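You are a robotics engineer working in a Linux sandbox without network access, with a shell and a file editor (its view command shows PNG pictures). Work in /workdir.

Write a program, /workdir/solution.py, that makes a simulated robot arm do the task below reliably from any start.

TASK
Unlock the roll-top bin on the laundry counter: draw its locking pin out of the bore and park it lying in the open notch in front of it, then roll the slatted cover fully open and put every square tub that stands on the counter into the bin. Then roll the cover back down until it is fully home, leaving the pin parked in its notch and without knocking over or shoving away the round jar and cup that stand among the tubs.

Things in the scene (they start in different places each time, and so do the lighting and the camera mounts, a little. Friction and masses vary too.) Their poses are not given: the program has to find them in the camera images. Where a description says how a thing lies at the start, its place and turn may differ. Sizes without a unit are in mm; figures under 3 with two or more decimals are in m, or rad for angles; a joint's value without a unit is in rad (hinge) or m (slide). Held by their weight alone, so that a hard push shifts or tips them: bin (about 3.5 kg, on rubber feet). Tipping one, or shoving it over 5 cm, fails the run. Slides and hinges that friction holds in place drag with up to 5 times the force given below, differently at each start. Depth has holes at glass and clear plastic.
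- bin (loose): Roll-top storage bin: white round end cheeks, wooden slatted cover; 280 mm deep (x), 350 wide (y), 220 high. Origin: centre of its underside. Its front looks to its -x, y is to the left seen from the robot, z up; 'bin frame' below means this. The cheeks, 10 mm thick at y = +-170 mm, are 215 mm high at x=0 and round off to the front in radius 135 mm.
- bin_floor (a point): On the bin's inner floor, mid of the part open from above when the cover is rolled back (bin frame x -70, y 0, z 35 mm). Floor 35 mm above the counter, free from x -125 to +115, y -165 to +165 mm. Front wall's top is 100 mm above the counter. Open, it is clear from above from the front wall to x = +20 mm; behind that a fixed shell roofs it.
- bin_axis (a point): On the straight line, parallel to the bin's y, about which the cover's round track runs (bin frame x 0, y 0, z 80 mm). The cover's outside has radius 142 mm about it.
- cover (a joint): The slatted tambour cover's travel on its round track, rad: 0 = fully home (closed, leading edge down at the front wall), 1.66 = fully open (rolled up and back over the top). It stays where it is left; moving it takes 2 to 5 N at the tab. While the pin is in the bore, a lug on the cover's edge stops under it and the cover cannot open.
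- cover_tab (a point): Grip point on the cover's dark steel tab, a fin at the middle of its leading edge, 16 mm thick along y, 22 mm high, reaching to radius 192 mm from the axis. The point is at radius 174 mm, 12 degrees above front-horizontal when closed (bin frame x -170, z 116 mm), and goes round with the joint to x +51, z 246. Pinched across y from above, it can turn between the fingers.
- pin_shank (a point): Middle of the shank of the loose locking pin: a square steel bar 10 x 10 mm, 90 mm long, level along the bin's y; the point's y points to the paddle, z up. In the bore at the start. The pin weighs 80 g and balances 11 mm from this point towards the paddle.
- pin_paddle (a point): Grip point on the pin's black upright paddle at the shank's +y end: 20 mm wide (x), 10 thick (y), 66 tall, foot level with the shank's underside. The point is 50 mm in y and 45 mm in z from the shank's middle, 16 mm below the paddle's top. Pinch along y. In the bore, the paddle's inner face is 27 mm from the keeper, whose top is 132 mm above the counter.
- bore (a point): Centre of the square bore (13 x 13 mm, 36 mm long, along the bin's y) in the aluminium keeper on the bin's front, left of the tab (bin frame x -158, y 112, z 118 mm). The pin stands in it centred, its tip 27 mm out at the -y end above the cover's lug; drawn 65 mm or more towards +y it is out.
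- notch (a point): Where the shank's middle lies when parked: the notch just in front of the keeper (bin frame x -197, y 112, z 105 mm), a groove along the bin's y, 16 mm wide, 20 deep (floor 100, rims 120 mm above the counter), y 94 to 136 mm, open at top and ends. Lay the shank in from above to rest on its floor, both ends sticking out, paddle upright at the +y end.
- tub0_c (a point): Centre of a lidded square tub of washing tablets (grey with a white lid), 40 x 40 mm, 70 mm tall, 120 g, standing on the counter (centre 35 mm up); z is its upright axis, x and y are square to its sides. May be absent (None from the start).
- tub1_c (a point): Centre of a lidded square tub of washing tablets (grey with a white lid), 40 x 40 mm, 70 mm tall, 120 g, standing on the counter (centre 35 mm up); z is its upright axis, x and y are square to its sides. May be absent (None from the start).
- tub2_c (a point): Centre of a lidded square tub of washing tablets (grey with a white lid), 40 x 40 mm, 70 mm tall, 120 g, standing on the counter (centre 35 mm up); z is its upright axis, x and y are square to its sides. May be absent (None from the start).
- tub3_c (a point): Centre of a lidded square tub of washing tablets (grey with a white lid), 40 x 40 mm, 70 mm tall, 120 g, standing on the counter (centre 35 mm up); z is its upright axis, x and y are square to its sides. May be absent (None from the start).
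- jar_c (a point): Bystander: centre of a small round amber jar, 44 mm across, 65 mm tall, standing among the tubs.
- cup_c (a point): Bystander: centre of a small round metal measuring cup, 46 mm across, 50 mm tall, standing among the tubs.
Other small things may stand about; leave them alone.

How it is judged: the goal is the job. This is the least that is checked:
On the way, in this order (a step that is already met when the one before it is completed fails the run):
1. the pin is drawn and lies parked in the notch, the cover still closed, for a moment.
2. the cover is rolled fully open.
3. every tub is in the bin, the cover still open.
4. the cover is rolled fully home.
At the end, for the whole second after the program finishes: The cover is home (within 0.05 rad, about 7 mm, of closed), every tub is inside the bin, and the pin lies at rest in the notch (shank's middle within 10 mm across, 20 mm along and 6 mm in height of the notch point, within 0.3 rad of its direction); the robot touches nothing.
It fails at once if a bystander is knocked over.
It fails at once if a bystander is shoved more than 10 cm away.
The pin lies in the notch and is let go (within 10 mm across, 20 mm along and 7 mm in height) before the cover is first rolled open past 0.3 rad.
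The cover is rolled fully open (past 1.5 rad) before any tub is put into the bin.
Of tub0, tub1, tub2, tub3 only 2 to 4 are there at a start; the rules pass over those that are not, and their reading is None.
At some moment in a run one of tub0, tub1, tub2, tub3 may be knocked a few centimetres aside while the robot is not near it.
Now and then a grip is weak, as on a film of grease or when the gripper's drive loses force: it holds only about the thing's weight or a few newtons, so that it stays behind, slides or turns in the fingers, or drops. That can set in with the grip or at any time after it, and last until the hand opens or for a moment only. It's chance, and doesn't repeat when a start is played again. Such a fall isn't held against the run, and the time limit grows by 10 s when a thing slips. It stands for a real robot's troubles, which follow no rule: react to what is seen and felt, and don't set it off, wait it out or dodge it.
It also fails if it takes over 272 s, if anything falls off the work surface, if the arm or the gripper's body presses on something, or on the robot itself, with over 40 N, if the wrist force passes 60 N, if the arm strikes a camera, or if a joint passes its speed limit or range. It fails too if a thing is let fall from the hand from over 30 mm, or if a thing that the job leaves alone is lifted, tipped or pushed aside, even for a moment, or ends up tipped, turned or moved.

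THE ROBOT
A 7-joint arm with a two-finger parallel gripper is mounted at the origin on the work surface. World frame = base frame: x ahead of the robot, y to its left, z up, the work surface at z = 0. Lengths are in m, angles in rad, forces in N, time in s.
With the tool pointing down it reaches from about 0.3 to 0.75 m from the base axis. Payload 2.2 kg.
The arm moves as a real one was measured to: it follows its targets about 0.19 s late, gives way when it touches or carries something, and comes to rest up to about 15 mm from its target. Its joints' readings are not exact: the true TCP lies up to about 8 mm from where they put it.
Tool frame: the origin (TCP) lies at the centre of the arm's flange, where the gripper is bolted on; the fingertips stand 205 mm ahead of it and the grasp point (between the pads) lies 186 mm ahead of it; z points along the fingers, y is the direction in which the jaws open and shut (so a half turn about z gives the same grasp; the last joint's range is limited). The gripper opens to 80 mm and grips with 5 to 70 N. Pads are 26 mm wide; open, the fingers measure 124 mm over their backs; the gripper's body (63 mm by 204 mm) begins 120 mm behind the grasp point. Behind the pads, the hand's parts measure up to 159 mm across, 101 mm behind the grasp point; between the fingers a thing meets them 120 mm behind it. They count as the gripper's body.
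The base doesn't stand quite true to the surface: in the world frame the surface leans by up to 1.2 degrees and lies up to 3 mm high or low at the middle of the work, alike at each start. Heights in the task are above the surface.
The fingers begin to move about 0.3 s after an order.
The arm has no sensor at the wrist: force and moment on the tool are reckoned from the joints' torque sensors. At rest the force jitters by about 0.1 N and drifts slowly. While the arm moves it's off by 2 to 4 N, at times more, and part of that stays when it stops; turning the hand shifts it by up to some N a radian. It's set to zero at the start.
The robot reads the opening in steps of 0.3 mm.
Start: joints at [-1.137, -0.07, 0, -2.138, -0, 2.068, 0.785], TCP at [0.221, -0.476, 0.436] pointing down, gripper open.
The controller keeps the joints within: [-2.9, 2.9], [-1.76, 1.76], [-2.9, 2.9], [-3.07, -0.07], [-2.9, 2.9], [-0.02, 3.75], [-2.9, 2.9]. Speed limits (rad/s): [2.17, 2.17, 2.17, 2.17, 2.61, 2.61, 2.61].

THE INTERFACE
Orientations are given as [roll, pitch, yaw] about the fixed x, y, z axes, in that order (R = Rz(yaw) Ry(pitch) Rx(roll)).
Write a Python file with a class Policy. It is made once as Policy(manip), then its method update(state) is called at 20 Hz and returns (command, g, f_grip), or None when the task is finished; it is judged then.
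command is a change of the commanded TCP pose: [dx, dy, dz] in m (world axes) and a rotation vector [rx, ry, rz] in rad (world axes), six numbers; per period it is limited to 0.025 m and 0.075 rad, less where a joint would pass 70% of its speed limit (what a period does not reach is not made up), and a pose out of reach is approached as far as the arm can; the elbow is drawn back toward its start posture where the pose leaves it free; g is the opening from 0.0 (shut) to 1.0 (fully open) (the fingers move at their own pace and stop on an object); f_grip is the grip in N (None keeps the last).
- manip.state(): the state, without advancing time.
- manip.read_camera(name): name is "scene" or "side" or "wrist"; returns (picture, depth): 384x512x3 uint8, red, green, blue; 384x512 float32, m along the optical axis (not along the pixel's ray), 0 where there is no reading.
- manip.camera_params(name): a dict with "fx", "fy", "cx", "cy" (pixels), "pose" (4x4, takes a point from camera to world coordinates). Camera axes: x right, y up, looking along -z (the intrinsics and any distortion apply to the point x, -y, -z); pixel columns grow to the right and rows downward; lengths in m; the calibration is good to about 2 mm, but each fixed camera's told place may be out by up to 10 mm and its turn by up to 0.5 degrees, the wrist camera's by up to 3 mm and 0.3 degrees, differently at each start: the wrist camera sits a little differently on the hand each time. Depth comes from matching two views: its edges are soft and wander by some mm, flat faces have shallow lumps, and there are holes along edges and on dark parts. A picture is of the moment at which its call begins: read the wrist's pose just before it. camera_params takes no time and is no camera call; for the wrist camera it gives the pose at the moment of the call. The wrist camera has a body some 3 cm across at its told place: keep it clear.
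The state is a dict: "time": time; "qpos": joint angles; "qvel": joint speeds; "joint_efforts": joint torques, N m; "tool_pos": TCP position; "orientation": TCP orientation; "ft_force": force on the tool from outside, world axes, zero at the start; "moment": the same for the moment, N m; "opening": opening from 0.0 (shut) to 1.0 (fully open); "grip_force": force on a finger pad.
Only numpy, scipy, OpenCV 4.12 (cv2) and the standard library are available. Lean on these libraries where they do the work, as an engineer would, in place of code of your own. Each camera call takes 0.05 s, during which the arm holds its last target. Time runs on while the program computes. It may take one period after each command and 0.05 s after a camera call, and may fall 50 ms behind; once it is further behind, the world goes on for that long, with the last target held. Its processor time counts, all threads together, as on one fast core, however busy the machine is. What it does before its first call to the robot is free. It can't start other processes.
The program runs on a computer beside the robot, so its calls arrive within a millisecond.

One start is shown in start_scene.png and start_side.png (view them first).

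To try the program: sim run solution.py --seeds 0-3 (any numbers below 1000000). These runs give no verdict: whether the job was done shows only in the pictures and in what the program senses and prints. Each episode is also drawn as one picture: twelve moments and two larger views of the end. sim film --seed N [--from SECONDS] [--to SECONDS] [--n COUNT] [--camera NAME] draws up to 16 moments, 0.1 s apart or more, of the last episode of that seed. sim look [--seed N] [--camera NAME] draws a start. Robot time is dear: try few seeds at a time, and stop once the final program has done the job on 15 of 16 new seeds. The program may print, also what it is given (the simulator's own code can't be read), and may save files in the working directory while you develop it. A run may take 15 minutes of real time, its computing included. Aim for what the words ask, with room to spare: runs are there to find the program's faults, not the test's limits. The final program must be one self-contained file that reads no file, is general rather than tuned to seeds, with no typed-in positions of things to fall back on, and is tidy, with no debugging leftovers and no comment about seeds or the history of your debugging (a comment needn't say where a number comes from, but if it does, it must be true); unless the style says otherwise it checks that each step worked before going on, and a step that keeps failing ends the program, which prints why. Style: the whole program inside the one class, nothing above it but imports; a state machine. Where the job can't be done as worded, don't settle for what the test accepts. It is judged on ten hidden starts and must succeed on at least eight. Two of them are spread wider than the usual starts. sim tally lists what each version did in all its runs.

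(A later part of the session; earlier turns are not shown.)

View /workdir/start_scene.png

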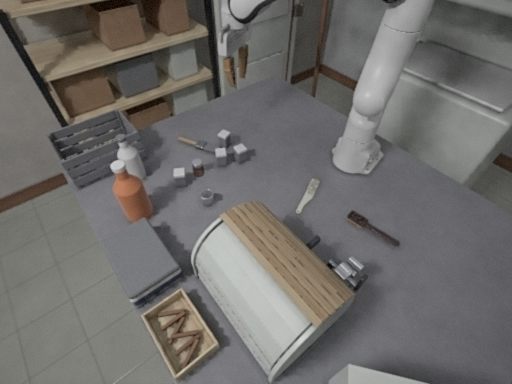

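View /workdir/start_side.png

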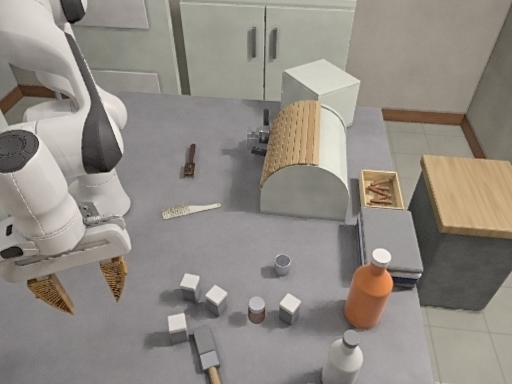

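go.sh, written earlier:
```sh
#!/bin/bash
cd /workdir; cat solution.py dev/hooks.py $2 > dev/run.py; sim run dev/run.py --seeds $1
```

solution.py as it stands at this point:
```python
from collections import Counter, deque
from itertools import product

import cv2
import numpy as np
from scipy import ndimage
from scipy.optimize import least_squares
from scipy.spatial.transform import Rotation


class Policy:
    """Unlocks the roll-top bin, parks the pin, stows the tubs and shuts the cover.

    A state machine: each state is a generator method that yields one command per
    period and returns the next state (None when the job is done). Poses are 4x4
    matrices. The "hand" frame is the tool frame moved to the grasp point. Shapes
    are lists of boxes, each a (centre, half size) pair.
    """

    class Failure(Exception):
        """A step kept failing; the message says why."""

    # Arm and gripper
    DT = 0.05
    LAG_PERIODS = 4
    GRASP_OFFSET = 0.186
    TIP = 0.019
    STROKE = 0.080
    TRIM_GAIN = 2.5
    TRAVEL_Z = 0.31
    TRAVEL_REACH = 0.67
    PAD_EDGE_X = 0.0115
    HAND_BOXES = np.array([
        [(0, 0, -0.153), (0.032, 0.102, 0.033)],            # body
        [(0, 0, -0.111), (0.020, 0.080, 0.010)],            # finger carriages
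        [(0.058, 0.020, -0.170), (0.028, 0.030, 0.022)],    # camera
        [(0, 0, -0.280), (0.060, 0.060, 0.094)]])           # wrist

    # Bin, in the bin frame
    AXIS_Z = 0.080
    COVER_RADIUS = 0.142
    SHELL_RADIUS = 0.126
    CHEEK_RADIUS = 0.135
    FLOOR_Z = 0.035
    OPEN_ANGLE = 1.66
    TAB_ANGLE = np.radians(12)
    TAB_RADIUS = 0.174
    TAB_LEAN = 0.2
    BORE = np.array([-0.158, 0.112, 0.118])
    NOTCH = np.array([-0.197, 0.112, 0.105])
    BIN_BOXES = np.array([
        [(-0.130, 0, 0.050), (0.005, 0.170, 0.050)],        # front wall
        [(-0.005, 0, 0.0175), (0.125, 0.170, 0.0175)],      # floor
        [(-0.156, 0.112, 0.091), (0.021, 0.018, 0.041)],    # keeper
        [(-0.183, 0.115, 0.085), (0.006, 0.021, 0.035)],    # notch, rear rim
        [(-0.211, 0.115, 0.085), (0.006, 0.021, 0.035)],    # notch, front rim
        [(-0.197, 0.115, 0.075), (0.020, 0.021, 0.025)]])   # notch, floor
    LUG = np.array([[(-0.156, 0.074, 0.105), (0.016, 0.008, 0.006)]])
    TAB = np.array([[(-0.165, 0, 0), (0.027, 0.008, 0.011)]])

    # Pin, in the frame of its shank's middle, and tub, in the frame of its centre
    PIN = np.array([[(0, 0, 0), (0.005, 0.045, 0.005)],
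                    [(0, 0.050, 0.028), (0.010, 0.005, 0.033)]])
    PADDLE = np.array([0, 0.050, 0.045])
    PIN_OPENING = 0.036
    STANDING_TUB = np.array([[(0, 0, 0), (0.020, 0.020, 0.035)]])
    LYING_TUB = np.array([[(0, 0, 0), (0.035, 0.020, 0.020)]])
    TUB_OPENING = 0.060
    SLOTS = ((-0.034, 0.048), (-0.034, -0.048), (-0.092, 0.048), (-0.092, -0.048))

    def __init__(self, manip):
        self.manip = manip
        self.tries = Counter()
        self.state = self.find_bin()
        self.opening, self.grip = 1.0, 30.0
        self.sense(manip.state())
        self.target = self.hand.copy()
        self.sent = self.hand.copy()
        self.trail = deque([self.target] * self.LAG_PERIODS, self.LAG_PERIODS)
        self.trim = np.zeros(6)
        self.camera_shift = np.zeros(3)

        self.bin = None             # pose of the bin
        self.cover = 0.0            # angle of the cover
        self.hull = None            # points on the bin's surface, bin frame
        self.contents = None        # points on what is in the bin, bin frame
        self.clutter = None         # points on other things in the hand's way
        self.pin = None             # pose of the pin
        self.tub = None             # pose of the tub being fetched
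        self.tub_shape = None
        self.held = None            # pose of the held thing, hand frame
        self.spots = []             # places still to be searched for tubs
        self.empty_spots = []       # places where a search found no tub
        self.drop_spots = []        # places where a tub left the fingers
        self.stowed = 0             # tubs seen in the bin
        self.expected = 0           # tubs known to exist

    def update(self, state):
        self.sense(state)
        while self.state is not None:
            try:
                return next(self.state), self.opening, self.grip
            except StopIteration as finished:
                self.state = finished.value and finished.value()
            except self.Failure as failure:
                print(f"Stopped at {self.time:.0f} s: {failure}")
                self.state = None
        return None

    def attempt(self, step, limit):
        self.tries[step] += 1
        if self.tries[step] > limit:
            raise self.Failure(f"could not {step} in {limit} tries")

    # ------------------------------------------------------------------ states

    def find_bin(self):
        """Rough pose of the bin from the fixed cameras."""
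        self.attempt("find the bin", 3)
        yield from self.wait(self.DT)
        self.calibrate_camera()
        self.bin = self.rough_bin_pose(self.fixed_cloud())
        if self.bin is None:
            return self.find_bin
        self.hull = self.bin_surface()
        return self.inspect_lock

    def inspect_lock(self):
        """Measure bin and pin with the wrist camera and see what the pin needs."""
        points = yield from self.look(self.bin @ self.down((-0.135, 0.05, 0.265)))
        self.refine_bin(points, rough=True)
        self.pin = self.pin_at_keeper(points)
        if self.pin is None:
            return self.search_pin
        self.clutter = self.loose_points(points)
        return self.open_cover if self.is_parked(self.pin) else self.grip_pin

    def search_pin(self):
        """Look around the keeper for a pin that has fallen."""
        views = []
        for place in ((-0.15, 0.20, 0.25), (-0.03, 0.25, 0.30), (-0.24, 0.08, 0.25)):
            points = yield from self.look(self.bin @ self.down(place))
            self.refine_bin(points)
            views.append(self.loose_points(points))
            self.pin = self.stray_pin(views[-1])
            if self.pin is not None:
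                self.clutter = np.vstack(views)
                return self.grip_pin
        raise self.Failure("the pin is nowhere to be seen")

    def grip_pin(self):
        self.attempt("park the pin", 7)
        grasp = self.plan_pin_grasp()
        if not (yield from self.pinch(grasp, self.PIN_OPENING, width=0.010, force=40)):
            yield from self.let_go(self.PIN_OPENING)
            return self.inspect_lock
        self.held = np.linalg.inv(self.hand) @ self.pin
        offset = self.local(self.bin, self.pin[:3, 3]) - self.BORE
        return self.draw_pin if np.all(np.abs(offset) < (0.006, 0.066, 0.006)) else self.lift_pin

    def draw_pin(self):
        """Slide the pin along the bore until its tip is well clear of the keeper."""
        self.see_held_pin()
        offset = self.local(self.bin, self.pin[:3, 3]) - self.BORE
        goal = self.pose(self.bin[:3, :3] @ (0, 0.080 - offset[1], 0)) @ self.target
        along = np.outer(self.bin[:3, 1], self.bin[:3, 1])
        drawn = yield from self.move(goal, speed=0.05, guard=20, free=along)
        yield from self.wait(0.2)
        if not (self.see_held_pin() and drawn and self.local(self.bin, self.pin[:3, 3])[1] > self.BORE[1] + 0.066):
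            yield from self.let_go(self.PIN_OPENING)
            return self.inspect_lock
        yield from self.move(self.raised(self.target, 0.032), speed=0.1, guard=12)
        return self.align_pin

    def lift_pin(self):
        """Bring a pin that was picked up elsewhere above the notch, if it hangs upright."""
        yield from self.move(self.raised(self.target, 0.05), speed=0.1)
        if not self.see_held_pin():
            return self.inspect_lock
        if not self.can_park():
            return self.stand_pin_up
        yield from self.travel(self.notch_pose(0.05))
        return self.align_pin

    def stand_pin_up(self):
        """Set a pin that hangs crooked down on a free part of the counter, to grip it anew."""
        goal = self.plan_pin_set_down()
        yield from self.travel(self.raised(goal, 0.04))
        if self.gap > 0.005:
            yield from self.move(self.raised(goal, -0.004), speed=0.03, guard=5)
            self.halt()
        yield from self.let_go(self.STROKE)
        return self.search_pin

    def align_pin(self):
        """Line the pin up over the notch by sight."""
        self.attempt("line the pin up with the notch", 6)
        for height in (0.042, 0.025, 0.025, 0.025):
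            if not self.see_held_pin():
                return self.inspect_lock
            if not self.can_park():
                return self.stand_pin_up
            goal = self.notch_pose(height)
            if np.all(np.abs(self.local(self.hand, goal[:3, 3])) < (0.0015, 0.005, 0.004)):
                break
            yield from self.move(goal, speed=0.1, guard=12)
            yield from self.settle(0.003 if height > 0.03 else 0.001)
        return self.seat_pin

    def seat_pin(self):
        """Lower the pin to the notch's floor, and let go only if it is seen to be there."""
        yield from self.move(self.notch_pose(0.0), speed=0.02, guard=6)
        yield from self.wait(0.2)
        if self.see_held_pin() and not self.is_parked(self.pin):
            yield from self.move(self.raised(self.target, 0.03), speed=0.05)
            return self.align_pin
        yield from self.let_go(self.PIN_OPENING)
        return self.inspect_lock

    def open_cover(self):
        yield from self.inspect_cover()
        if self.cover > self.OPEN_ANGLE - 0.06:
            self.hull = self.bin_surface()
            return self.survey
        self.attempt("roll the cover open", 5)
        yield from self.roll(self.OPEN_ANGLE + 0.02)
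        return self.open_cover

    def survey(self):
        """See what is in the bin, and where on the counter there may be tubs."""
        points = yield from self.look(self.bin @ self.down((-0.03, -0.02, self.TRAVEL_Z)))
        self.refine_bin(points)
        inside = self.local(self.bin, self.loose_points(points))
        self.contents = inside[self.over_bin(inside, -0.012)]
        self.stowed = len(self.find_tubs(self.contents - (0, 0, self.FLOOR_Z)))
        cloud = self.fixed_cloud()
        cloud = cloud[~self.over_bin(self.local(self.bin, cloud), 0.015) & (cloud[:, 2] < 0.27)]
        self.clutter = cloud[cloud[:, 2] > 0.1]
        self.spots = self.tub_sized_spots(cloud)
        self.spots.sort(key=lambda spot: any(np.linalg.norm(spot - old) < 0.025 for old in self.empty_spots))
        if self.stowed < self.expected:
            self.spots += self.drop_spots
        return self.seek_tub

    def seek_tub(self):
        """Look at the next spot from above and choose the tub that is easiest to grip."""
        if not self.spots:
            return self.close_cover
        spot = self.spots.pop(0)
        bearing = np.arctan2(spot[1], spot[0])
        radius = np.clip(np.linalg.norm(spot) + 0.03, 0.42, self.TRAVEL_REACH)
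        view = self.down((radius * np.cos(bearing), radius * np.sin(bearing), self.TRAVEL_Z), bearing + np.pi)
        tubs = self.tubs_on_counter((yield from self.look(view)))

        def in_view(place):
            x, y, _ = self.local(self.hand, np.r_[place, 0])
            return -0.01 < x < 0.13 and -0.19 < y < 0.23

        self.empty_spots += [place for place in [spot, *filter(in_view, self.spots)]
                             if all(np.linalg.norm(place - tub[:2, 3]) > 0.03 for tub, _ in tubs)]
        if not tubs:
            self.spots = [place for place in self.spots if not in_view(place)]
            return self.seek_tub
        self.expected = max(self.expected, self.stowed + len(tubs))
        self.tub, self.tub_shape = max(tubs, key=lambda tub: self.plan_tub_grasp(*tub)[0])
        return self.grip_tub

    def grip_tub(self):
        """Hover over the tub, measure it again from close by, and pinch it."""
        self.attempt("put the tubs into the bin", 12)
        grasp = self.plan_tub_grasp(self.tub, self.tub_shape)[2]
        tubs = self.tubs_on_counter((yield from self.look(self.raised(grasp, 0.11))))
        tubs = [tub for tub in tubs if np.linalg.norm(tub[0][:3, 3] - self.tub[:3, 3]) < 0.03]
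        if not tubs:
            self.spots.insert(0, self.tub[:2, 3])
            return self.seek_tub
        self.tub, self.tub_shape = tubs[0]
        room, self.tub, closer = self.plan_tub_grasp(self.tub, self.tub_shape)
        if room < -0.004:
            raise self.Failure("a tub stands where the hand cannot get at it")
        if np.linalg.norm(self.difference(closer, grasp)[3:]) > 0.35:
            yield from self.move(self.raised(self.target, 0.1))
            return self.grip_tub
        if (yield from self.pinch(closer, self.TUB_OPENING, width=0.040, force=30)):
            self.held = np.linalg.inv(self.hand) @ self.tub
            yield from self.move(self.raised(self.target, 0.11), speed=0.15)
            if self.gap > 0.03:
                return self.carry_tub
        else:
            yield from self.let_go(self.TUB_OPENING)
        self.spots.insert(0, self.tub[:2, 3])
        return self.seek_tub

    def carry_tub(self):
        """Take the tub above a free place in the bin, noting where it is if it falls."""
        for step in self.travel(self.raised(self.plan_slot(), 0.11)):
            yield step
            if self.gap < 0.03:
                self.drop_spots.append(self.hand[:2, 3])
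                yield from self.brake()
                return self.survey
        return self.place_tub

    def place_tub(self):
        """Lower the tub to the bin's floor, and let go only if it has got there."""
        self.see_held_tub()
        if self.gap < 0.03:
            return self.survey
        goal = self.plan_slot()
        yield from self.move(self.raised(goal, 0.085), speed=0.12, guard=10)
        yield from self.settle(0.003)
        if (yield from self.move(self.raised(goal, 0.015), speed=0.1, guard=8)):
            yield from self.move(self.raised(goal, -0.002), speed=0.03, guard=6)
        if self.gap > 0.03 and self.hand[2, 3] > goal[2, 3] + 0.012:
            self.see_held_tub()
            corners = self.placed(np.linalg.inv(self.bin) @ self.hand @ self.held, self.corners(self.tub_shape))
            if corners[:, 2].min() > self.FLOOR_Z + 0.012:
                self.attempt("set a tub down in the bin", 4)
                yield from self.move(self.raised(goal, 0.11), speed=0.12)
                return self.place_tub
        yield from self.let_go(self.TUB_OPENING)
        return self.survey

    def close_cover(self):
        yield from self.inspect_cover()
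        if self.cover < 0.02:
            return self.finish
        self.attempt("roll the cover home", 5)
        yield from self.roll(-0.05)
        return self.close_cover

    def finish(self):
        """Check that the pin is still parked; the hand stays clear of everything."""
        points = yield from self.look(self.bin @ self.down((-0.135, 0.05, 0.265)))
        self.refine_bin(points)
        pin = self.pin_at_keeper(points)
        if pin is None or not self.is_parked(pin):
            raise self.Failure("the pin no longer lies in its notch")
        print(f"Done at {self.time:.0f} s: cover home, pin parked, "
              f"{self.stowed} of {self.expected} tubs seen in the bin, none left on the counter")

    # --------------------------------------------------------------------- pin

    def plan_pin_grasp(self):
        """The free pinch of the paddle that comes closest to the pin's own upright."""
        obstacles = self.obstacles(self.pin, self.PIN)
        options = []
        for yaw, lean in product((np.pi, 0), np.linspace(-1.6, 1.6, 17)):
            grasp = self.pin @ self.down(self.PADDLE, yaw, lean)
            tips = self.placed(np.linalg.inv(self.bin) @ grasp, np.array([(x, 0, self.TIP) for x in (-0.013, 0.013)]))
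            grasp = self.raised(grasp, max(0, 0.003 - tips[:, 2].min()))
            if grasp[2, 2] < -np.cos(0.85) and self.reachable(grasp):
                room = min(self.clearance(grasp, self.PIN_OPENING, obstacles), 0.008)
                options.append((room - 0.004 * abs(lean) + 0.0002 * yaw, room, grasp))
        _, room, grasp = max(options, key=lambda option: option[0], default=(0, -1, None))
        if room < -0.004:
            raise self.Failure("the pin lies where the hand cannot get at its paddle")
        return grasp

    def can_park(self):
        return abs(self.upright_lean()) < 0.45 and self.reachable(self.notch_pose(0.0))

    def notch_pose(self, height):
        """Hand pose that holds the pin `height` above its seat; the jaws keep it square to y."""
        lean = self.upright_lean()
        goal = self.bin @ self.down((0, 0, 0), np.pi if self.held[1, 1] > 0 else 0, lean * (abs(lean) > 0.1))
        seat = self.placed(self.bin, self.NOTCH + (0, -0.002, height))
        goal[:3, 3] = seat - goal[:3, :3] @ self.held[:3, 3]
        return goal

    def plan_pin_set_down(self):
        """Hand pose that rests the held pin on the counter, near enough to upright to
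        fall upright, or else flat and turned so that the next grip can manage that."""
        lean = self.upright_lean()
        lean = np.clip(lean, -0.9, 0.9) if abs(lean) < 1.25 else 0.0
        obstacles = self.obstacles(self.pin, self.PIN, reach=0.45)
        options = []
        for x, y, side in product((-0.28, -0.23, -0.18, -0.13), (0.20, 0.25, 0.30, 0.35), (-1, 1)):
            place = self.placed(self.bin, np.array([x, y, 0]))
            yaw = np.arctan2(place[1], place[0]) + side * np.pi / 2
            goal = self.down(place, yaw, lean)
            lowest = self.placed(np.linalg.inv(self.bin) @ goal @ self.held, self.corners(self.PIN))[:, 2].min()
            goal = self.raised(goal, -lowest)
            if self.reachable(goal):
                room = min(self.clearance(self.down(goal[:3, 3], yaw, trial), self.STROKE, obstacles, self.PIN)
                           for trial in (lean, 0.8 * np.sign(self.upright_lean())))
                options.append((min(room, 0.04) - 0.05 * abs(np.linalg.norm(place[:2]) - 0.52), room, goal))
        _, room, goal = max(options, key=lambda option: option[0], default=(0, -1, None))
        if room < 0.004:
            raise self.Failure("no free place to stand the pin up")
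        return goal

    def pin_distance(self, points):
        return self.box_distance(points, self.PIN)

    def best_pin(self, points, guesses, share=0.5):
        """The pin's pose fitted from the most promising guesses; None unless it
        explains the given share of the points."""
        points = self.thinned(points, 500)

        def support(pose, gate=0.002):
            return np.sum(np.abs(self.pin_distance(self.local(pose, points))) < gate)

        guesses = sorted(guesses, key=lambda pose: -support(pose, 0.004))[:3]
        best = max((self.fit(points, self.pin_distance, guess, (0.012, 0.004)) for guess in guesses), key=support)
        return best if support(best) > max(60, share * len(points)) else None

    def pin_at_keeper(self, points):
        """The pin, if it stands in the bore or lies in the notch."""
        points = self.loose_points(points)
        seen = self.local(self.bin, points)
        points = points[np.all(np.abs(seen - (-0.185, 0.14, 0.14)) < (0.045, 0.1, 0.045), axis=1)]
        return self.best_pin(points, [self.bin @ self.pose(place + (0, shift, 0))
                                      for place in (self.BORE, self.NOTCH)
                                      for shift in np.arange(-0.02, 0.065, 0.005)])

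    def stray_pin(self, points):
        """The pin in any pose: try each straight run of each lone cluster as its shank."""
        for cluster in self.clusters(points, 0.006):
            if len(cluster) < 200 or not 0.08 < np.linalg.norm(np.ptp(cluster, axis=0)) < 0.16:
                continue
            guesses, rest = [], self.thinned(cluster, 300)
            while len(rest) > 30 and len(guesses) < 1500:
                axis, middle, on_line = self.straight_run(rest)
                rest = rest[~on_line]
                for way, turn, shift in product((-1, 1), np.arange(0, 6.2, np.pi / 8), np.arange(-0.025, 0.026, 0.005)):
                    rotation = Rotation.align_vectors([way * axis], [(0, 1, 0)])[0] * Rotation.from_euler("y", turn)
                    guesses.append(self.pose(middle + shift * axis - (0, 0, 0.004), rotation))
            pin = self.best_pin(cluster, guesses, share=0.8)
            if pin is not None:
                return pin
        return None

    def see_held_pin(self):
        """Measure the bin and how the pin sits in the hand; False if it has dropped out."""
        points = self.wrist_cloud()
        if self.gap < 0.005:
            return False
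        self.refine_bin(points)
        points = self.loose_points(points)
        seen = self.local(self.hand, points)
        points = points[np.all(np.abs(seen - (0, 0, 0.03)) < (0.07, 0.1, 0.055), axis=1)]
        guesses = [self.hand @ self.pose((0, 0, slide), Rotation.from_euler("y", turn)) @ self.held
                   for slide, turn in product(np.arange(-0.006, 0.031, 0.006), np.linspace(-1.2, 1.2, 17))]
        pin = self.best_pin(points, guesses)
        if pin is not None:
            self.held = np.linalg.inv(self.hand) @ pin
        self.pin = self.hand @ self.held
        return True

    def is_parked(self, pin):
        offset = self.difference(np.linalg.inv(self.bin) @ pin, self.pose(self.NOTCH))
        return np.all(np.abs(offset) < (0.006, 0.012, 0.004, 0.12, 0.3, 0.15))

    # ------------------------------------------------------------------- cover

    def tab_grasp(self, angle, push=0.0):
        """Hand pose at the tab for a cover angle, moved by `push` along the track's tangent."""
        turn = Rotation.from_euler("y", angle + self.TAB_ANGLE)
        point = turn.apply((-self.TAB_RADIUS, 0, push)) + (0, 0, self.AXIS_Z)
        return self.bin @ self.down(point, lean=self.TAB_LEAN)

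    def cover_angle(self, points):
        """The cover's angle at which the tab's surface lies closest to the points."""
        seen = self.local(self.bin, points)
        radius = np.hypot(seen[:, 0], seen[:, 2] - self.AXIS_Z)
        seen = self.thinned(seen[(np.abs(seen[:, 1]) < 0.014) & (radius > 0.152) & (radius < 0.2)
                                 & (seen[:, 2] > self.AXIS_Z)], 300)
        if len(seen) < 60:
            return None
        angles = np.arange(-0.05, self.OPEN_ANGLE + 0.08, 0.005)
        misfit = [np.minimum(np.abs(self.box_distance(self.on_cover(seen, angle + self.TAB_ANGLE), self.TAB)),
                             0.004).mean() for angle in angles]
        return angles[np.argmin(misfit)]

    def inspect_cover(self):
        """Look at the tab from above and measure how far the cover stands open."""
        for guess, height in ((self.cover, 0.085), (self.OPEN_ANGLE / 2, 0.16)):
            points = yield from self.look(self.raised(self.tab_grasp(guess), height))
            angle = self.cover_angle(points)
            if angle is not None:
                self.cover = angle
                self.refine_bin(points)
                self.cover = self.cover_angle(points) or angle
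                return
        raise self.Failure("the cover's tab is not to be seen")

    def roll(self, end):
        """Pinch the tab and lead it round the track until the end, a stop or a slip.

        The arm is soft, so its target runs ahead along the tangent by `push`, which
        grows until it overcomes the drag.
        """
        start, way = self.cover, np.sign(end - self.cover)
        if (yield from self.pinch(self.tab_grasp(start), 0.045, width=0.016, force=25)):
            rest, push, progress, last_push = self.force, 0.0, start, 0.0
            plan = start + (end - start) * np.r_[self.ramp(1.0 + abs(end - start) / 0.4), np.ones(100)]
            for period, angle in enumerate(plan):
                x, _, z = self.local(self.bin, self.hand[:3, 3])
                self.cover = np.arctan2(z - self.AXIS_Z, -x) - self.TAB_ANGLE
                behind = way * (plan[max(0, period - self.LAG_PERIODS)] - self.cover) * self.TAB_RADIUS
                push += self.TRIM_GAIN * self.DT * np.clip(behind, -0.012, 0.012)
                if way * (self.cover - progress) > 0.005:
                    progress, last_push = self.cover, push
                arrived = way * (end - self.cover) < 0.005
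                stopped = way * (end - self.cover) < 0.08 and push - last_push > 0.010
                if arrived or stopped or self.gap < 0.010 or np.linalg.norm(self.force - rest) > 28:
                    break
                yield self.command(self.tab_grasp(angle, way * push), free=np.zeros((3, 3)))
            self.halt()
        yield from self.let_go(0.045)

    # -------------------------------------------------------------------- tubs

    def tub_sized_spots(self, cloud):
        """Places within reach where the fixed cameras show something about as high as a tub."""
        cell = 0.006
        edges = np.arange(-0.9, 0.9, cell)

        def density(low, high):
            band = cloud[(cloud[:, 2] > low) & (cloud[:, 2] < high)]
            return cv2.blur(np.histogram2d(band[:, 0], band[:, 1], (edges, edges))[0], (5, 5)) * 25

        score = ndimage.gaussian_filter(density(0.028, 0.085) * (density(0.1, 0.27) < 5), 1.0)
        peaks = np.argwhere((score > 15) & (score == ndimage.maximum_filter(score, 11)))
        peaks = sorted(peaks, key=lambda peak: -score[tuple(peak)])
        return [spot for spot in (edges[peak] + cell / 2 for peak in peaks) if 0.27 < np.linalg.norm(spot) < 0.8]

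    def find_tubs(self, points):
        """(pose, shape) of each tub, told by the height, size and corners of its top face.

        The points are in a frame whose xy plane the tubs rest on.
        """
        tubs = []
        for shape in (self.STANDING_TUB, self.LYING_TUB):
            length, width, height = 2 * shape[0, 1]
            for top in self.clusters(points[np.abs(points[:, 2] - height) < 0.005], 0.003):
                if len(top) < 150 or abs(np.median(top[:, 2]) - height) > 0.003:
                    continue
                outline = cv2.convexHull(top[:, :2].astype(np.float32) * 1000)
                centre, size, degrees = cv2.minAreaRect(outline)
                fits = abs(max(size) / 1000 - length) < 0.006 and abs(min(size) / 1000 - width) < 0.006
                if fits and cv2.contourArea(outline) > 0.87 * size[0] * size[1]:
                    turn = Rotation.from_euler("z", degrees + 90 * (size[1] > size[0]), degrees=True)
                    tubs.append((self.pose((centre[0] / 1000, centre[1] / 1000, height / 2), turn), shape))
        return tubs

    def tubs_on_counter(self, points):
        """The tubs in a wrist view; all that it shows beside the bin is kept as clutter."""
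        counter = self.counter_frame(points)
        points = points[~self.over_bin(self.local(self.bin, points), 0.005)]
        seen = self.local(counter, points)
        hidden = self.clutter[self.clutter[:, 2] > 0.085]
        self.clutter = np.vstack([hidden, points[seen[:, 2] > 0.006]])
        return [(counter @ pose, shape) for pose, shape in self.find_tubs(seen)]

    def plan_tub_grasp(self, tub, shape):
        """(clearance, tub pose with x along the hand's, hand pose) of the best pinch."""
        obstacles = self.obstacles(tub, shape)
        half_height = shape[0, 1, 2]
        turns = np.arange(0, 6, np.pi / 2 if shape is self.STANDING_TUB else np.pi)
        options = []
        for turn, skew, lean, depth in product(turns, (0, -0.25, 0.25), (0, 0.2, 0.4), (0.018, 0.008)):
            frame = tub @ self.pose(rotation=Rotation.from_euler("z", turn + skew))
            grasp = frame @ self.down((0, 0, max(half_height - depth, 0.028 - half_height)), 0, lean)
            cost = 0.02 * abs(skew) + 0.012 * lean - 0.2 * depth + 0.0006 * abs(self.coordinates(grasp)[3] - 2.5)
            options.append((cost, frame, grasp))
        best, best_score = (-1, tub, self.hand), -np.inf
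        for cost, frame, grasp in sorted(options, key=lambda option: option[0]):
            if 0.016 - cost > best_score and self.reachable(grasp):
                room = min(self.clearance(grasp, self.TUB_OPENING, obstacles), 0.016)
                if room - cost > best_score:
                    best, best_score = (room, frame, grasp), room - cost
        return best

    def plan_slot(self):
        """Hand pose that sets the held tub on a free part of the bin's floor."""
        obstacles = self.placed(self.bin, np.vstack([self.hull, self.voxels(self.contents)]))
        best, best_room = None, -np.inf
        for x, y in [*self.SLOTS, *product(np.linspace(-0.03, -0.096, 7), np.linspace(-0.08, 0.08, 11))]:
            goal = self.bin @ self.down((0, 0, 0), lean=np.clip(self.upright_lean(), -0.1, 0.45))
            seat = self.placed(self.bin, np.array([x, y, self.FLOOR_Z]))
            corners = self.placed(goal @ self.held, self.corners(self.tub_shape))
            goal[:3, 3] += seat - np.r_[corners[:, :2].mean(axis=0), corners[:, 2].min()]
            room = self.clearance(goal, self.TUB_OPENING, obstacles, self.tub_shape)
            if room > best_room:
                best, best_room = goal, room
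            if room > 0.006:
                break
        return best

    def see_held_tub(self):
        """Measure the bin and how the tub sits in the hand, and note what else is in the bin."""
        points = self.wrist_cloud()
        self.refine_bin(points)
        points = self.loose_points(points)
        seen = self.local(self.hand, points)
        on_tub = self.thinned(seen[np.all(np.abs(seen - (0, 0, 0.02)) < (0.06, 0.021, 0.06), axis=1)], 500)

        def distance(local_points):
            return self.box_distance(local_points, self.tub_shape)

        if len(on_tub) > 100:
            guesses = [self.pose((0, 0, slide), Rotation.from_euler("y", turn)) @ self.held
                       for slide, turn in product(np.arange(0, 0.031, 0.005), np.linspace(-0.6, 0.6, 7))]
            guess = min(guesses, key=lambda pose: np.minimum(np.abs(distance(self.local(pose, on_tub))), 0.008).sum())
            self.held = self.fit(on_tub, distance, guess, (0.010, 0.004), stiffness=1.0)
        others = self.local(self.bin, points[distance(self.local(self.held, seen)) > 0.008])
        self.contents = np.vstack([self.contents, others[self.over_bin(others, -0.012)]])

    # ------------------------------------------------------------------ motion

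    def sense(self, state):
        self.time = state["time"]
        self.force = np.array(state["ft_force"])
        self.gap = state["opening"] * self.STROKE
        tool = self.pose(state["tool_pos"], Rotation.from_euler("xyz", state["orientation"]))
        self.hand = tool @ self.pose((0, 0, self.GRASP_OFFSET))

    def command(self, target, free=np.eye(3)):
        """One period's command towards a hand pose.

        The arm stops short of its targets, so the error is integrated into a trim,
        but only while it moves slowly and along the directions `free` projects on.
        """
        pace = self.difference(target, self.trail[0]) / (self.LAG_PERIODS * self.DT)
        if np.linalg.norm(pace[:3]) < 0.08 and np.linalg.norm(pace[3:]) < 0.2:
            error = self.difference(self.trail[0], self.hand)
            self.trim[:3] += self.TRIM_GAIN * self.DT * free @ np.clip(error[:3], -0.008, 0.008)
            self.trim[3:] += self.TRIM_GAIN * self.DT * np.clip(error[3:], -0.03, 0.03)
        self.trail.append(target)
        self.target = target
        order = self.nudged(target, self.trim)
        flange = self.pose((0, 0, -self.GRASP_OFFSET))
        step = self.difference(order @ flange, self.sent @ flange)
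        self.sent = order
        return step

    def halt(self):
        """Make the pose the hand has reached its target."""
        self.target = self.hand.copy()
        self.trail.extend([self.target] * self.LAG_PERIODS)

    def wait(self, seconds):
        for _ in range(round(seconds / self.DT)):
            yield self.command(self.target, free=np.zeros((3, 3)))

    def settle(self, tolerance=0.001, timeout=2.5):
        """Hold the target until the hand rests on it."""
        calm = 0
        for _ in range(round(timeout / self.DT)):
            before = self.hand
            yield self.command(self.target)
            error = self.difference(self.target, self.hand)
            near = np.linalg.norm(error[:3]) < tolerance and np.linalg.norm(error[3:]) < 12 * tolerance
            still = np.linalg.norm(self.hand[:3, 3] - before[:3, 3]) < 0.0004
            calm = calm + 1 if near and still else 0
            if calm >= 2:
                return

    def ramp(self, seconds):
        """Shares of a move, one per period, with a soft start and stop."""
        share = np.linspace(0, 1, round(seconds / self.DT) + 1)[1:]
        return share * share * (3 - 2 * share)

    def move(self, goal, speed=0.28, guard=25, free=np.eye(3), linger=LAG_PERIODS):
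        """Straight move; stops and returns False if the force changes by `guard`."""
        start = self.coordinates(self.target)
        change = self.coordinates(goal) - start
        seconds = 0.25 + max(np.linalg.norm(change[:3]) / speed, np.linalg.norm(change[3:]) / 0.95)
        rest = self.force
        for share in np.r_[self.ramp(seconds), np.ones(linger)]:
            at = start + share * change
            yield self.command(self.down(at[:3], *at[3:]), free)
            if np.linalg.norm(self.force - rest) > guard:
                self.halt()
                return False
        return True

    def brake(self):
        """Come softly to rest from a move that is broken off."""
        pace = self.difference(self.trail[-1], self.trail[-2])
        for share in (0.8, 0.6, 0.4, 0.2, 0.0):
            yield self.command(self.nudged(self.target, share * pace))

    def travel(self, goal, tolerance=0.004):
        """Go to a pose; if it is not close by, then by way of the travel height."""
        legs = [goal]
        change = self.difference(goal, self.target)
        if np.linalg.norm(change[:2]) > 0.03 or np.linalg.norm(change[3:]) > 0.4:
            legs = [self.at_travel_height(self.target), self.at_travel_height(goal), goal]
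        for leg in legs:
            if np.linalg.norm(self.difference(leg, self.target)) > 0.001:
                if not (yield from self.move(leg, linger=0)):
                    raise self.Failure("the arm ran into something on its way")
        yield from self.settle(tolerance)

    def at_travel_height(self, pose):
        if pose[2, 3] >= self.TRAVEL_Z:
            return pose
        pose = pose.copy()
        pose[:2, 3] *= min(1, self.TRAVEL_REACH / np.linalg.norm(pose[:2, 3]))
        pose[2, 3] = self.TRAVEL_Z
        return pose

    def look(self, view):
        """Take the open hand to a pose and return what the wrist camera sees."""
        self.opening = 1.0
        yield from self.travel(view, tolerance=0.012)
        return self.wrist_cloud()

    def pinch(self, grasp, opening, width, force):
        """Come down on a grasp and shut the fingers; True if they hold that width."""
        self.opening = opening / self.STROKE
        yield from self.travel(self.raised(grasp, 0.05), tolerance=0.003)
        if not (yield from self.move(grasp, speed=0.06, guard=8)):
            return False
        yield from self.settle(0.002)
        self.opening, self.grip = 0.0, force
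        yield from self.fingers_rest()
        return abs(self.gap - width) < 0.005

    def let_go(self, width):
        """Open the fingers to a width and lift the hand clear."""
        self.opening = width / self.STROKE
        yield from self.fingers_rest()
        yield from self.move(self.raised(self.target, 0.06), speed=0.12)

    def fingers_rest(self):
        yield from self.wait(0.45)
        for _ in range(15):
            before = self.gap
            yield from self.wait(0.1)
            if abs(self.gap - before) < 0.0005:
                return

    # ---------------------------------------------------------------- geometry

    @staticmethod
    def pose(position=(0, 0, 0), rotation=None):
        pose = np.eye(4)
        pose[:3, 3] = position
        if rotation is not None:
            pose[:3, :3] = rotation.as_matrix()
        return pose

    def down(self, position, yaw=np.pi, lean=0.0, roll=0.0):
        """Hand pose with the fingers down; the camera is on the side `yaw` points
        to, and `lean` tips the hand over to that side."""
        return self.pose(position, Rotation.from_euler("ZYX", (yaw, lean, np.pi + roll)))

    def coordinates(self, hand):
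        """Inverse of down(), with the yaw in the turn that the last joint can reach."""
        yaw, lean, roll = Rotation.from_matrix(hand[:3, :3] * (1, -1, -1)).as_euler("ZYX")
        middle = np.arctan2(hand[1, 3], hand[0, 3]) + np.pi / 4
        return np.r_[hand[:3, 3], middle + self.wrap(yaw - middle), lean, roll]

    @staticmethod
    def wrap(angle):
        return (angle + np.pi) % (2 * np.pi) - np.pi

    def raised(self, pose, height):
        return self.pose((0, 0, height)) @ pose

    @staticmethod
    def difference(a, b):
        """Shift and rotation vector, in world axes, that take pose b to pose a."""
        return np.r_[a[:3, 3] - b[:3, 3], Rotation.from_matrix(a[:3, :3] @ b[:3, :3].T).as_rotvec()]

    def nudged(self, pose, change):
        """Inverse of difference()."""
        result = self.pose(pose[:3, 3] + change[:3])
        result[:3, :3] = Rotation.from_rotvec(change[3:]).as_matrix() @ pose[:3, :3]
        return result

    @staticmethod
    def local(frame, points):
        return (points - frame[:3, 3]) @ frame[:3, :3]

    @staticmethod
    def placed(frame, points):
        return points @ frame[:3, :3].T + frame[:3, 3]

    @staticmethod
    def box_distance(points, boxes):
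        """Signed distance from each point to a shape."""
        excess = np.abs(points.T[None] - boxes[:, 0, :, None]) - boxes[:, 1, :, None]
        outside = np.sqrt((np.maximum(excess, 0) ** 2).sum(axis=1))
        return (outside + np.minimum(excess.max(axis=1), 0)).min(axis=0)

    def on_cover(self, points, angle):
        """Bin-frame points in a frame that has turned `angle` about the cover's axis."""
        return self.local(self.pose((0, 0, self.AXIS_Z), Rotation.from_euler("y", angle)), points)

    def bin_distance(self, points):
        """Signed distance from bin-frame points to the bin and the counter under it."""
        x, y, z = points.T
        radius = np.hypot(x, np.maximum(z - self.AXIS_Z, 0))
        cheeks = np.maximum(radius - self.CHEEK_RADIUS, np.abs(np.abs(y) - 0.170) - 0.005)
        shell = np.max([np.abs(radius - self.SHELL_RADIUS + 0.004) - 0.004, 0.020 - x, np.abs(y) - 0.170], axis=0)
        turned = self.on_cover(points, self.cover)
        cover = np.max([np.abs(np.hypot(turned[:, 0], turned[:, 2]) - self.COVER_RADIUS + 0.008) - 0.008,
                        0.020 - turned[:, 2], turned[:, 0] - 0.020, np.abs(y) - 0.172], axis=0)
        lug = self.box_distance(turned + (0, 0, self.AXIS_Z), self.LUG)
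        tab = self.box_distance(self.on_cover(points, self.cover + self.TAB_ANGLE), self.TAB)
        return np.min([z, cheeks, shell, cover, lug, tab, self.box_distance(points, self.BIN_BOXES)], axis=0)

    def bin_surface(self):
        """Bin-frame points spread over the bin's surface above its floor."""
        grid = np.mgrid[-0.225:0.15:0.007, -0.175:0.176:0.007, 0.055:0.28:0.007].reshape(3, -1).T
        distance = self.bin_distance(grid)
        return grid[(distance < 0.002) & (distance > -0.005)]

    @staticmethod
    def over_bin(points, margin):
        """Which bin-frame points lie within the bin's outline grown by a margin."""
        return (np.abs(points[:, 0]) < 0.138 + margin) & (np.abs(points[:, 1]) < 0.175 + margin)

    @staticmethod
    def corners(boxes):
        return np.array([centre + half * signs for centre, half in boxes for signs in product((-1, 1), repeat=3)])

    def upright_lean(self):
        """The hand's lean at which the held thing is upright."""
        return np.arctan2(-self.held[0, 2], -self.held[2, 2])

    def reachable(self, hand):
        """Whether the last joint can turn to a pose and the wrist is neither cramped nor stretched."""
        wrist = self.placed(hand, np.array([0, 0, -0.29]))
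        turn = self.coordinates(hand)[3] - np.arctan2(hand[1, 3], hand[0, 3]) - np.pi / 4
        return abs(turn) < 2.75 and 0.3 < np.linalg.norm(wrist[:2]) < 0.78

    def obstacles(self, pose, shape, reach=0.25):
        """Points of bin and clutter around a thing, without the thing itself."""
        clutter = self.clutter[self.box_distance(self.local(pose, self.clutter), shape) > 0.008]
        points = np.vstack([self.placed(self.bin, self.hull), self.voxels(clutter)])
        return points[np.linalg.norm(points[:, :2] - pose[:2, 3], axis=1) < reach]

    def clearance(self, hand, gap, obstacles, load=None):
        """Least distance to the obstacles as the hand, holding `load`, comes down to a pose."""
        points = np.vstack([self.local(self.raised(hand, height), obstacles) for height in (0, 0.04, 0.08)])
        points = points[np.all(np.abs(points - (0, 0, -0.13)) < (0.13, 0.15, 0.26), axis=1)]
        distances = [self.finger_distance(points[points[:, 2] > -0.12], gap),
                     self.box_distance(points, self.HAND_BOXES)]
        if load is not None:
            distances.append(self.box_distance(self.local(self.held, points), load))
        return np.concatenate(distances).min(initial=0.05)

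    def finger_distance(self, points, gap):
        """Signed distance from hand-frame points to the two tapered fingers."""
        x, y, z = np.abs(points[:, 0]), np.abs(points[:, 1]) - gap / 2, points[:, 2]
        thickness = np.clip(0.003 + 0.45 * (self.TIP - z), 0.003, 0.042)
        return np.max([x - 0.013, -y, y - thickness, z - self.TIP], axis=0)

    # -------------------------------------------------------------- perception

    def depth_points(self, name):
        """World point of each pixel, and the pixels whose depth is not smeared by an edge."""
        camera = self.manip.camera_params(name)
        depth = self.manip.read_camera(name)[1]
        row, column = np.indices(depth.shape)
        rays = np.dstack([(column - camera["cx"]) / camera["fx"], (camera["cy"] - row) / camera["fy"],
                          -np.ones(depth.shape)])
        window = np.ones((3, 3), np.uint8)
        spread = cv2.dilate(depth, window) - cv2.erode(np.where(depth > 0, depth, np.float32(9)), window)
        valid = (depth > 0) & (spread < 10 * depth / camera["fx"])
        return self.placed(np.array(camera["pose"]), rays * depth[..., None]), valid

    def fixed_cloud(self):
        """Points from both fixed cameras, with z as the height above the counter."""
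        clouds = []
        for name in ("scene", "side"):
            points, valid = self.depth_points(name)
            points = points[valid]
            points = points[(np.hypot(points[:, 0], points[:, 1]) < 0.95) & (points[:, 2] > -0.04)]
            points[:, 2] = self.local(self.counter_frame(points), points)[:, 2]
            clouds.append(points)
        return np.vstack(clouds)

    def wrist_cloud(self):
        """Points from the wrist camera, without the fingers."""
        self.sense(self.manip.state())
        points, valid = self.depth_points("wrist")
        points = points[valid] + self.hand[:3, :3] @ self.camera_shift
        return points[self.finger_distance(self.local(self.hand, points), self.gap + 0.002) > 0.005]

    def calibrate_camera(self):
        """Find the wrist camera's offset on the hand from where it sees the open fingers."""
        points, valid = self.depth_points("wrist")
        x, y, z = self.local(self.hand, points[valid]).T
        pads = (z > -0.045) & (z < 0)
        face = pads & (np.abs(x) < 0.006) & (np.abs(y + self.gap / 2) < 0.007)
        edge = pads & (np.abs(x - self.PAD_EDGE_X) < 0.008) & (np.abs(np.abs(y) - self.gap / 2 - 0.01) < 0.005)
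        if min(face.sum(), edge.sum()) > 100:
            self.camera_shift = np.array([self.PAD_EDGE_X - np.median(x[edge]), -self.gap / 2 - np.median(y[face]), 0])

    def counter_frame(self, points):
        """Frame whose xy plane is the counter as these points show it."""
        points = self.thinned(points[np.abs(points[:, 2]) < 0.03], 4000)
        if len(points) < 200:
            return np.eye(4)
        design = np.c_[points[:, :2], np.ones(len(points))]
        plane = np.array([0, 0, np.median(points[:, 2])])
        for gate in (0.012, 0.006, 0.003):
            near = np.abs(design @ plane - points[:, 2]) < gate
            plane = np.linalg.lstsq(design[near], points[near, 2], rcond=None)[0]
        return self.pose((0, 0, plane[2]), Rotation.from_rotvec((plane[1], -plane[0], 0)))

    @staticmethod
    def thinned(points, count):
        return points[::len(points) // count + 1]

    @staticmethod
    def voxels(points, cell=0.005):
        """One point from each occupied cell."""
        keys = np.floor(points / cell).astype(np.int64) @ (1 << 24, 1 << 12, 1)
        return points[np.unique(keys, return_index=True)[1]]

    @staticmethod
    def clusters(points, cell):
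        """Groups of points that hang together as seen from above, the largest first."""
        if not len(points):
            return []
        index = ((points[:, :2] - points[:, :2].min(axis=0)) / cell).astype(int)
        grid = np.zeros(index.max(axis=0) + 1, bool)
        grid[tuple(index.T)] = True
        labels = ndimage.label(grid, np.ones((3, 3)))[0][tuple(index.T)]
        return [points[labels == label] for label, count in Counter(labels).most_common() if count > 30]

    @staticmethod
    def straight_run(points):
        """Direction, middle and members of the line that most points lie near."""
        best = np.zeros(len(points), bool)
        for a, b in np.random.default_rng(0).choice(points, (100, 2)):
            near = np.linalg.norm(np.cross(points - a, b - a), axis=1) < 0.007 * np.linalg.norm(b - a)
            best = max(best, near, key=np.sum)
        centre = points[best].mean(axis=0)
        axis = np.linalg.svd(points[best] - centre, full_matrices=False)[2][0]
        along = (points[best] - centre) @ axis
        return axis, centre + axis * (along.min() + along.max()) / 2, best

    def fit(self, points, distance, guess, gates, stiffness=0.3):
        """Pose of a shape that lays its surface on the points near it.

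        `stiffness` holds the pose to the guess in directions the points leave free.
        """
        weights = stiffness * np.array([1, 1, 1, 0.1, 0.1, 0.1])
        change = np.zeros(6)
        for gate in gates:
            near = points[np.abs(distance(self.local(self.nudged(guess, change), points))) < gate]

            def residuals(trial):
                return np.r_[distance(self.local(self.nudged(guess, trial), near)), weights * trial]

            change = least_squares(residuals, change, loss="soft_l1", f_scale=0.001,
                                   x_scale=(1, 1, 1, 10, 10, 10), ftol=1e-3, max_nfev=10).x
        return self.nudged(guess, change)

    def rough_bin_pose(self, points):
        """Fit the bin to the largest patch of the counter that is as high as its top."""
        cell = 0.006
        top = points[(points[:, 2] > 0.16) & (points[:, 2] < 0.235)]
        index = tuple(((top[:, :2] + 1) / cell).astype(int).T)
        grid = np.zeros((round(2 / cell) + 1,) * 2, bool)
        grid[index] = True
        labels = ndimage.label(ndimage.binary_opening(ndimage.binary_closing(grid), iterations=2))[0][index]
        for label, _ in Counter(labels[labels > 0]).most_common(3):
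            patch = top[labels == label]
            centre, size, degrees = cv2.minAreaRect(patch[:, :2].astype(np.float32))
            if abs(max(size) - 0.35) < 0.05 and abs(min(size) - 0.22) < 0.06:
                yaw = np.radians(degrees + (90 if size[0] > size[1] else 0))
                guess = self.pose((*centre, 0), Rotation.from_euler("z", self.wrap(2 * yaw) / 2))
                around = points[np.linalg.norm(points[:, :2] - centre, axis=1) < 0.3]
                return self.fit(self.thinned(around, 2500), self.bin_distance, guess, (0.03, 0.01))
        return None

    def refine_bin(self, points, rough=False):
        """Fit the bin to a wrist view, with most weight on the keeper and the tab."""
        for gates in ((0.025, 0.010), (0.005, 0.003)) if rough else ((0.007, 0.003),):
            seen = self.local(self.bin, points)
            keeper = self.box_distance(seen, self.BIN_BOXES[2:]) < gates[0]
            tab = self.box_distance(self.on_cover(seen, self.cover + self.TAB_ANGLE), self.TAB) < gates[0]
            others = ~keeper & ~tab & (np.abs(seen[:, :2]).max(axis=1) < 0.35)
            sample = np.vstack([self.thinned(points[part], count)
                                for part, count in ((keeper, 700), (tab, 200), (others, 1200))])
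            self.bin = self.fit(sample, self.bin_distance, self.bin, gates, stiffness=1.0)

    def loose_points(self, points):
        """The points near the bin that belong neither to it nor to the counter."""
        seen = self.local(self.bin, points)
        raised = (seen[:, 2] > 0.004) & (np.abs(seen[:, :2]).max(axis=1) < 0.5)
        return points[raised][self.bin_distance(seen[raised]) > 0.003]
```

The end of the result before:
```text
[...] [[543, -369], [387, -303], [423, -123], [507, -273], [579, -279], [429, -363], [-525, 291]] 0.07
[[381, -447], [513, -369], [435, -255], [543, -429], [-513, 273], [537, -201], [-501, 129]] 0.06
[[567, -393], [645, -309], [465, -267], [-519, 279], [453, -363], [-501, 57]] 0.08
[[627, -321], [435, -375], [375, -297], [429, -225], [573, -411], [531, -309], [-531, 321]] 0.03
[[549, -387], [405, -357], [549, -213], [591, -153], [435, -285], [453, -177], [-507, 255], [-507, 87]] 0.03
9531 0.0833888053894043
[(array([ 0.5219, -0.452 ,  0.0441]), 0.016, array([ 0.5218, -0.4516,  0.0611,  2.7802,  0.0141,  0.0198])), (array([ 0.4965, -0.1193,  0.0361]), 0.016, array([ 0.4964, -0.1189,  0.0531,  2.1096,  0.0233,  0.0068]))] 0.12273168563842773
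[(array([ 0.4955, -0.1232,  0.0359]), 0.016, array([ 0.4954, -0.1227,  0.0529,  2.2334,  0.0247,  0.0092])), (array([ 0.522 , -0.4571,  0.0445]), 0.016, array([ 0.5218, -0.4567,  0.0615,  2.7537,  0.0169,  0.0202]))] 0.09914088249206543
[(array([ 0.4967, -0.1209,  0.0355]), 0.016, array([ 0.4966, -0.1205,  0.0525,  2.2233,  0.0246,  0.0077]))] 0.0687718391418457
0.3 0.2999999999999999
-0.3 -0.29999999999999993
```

```bash
cd /workdir; python3 - <<'E'
s=open('solution.py').read()
s=s.replace("""        return [spot for spot in (edges[peak] + cell / 2 for peak in peaks) if 0.27 < np.linalg.norm(spot) < 0.8]""","""        spots = [edges[peak] + cell / 2 for peak in peaks]
        return [spot for spot in spots if spot[0] > 0 and 0.27 < np.linalg.norm(spot) < 0.78]""")
open('solution.py','w').write(s)
E
time dev/go.sh 1-2
```

```text
seed 1: ran (122.42 s, 3.82 s of it while the program computed)
  peaks (forces smoothed over 0.04 s; joint_speed as a share of its limit): {'wrist_N': 25.84, 'joint_speed': 0.49}
  printed:
    0.0 -> find_bin
    0.1 -> inspect_lock
       6.6 pin 973 [-157.6  112.1  118.    -0.3   10.4  -13.1]
    6.6 -> grip_pin
       13.7 pinch True gap 7.8 lean 0.01
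       13.7 pin 777 [-159.1  110.3  118.3   -8.2  120.1   -7.2]
    13.7 -> draw_pin
       16.2 pin 1640 [-159.8  195.6  121.3   -5.9   63.1  -11.6]
       17.1 pin 1635 [-154.6  195.4  149.4   -4.7   45.5  -19.8]
    17.1 -> align_pin
       20.6 pin 1683 [-196.9  110.4  145.8    1.1   23.5    7.2]
       22.9 pin 1672 [-195.7  111.4  130.     1.4   32.8    5.6]
    22.9 -> seat_pin
       25.0 pin 1519 [-197.5  110.   105.1   -0.1   49.2   10.1]
    27.0 -> inspect_lock
       29.4 pin 1175 [-197.3  107.5  104.8   -1.3   42.6   31.2]
    29.4 -> open_cover
       31.8 cover -0.000
       37.4 pinch True gap 14.0 lean 0.22
       42.3 halt [-11.9   3.8   4.1] gap 14.0
       44.9 cover 1.660
    44.9 -> survey
       stowed 0 exp 0 spots [[525, -459], [459, -69], [537, -207], [471, -375]]
    46.7 -> seek_tub
       50.2 tubs [[523, -456, 42]]
    50.2 -> grip_tub
       52.2 tubs [[524, -452, 41]]
       57.5 pinch True gap 38.1 lean 0.02
    58.7 -> carry_tub
       held d [-1.6 -0.   0.5 -1.7 -6.7  3. ]
    63.1 -> place_tub
       66.9 halt [-9.3  3.2  8.4] gap 38.1
       release [-51.9 -47.4  69.4] [-9.3  3.2  8.4]
    68.6 -> survey
       stowed 1 exp 1 spots [[459, -69], [537, -207], [471, -369]]
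    70.4 -> seek_tub
       72.8 tubs [[461, -59, 37]]
       room -6.0
       room -6.0
    72.8 -> grip_tub
       77.5 tubs [[460, -54, 38]]
       room 3.8
       83.7 pinch True gap 41.0 lean 0.19
    84.9 -> carry_tub
       held d [  -2.8   -1.     1.5   -9.6   -3.3 -119.9]
    90.4 -> place_tub
       release [-63.6  62.9  69.7] [-4.3  2.5 -0.5]
    96.6 -> survey
       bin d [ 3.3 -6.  -0.6 -9.8 -2.2 -4.6]
       stowed 2 exp 2 spots [[543, -207], [471, -369]]
    98.7 -> seek_tub
       101.3 tubs []
    101.3 -> close_cover
       103.7 cover 1.655
       109.8 pinch True gap 14.3 lean 0.22
       115.7 halt [-16.7  -2.2  22.3] gap 14.0
       118.3 cover -0.000
    118.3 -> finish
       120.7 pin 1179 [-198.2  107.3  104.7   -5.2   63.6   16.6]
    Done at 121 s: cover home, pin parked, 2 of 2 tubs seen in the bin, none left on the counter
    120.7 -> None
seed 2: ran (159.62 s, 4.52 s of it while the program computed)
  peaks (forces smoothed over 0.04 s; joint_speed as a share of its limit): {'wrist_N': 28.26, 'joint_speed': 0.53}
  printed:
    0.0 -> find_bin
    0.1 -> inspect_lock
       bin d [  6.4 -12.4   2.4 -10.2 -20.3 -25.9]
       6.4 pin 912 [-158.5  112.9  118.2   -2.7   36.8   22.5]
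    6.4 -> grip_pin
       13.6 pinch True gap 7.8 lean -0.02
       13.6 pin 683 [-157.1  108.7  118.5   -4.6   64.7   10.6]
    13.6 -> draw_pin
       16.1 pin 1496 [-157.1  196.1  121.5   -3.7   61.2   17.7]
       17.1 pin 1491 [-152.9  196.9  149.7   -1.7   66.9   18.1]
    17.1 -> align_pin
       20.4 pin 1468 [-196.2  112.4  145.2    5.7   22.6   -2.8]
       22.7 pin 1520 [-195.6  106.   130.5    3.2   -9.5   -2.9]
    22.7 -> seat_pin
       24.3 halt [-1.7 -1.7  4.5] gap 7.8
       24.5 pin 1430 [-196.4  107.8  105.4    3.2  114.9   -9.6]
    26.5 -> inspect_lock
       29.0 pin 1257 [-196.9  111.3  105.1    2.1   -4.7  -10.3]
    29.0 -> open_cover
       31.4 cover -0.000
       36.9 pinch True gap 14.0 lean 0.22
       41.9 halt [-9.3  0.7  2.9] gap 14.3
       44.5 cover 1.655
    44.5 -> survey
       stowed 0 exp 0 spots [[663, -237], [471, -315], [585, -177], [465, -411], [333, -189]]
    46.1 -> seek_tub
       48.9 tubs [[461, -312, 38], [582, -177, 36], [662, -246, 39]]
    48.9 -> grip_tub
       54.8 tubs [[462, -310, 39], [662, -245, 40], [554, -140, 36]]
    54.8 -> seek_tub
       60.4 tubs [[461, -312, 38], [555, -142, 36], [662, -245, 39]]
    60.4 -> grip_tub
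       63.7 tubs [[663, -247, 38], [462, -313, 38]]
       68.6 pinch True gap 38.4 lean 0.02
    69.8 -> carry_tub
       held d [ -0.1  -0.1   0.   -1.1  -2.  -11.2]
    73.9 -> place_tub
       77.9 halt [-6.1  0.9  9.2] gap 38.4
       release [-41.4 -47.3  69.6] [-6.1  0.9  9.2]
    79.6 -> survey
       stowed 1 exp 3 spots [[669, -237], [561, -141], [333, -189], [465, -405]]
    81.3 -> seek_tub
       83.7 tubs [[555, -142, 35], [662, -247, 39]]
    83.7 -> grip_tub
       89.6 tubs [[552, -142, 36]]
       94.3 pinch True gap 38.6 lean 0.17
    95.5 -> carry_tub
       held d [-2.8 -0.   0.5  5.8 -8.1 33.1]
    102.4 -> place_tub
       release [-50.4  32.1  69.7] [-3.6  0.6  0.1]
    108.7 -> survey
       stowed 2 exp 3 spots [[663, -237], [471, -405], [333, -189]]
    110.8 -> seek_tub
       113.2 tubs [[661, -246, 39]]
    113.2 -> grip_tub
       115.8 tubs [[664, -243, 38]]
       120.8 pinch True gap 38.4 lean 0.03
    122.0 -> carry_tub
       held d [ 0.6  0.  -0.2  0.5 -4.2 10.6]
    126.0 -> place_tub
       release [-91.1  47.5  70.2] [-3.4 -1.2  2.6]
    132.7 -> survey
       stowed 1 exp 3 spots [[471, -405], [333, -189]]
    135.0 -> seek_tub
       138.0 tubs []
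       139.9 tubs []
    139.9 -> close_cover
       142.7 cover 1.650
       147.7 pinch True gap 14.3 lean 0.22
       152.9 halt [-16.   -4.9  24.1] gap 14.3
       155.5 cover -0.000
    155.5 -> finish
       157.9 pin 1279 [-197.3  113.1  105.1    4.4   13.5   -0.8]
    Done at 158 s: cover home, pin parked, 1 of 3 tubs seen in the bin, none left on the counter
    157.9 -> None
seed 1 drawn, picture: /workdir/pics/film_18_1.png
seed 2 drawn, picture: /workdir/pics/film_18_2.png
2 run

real	3m34.758s
user	0m0.041s
sys	0m0.019s
```

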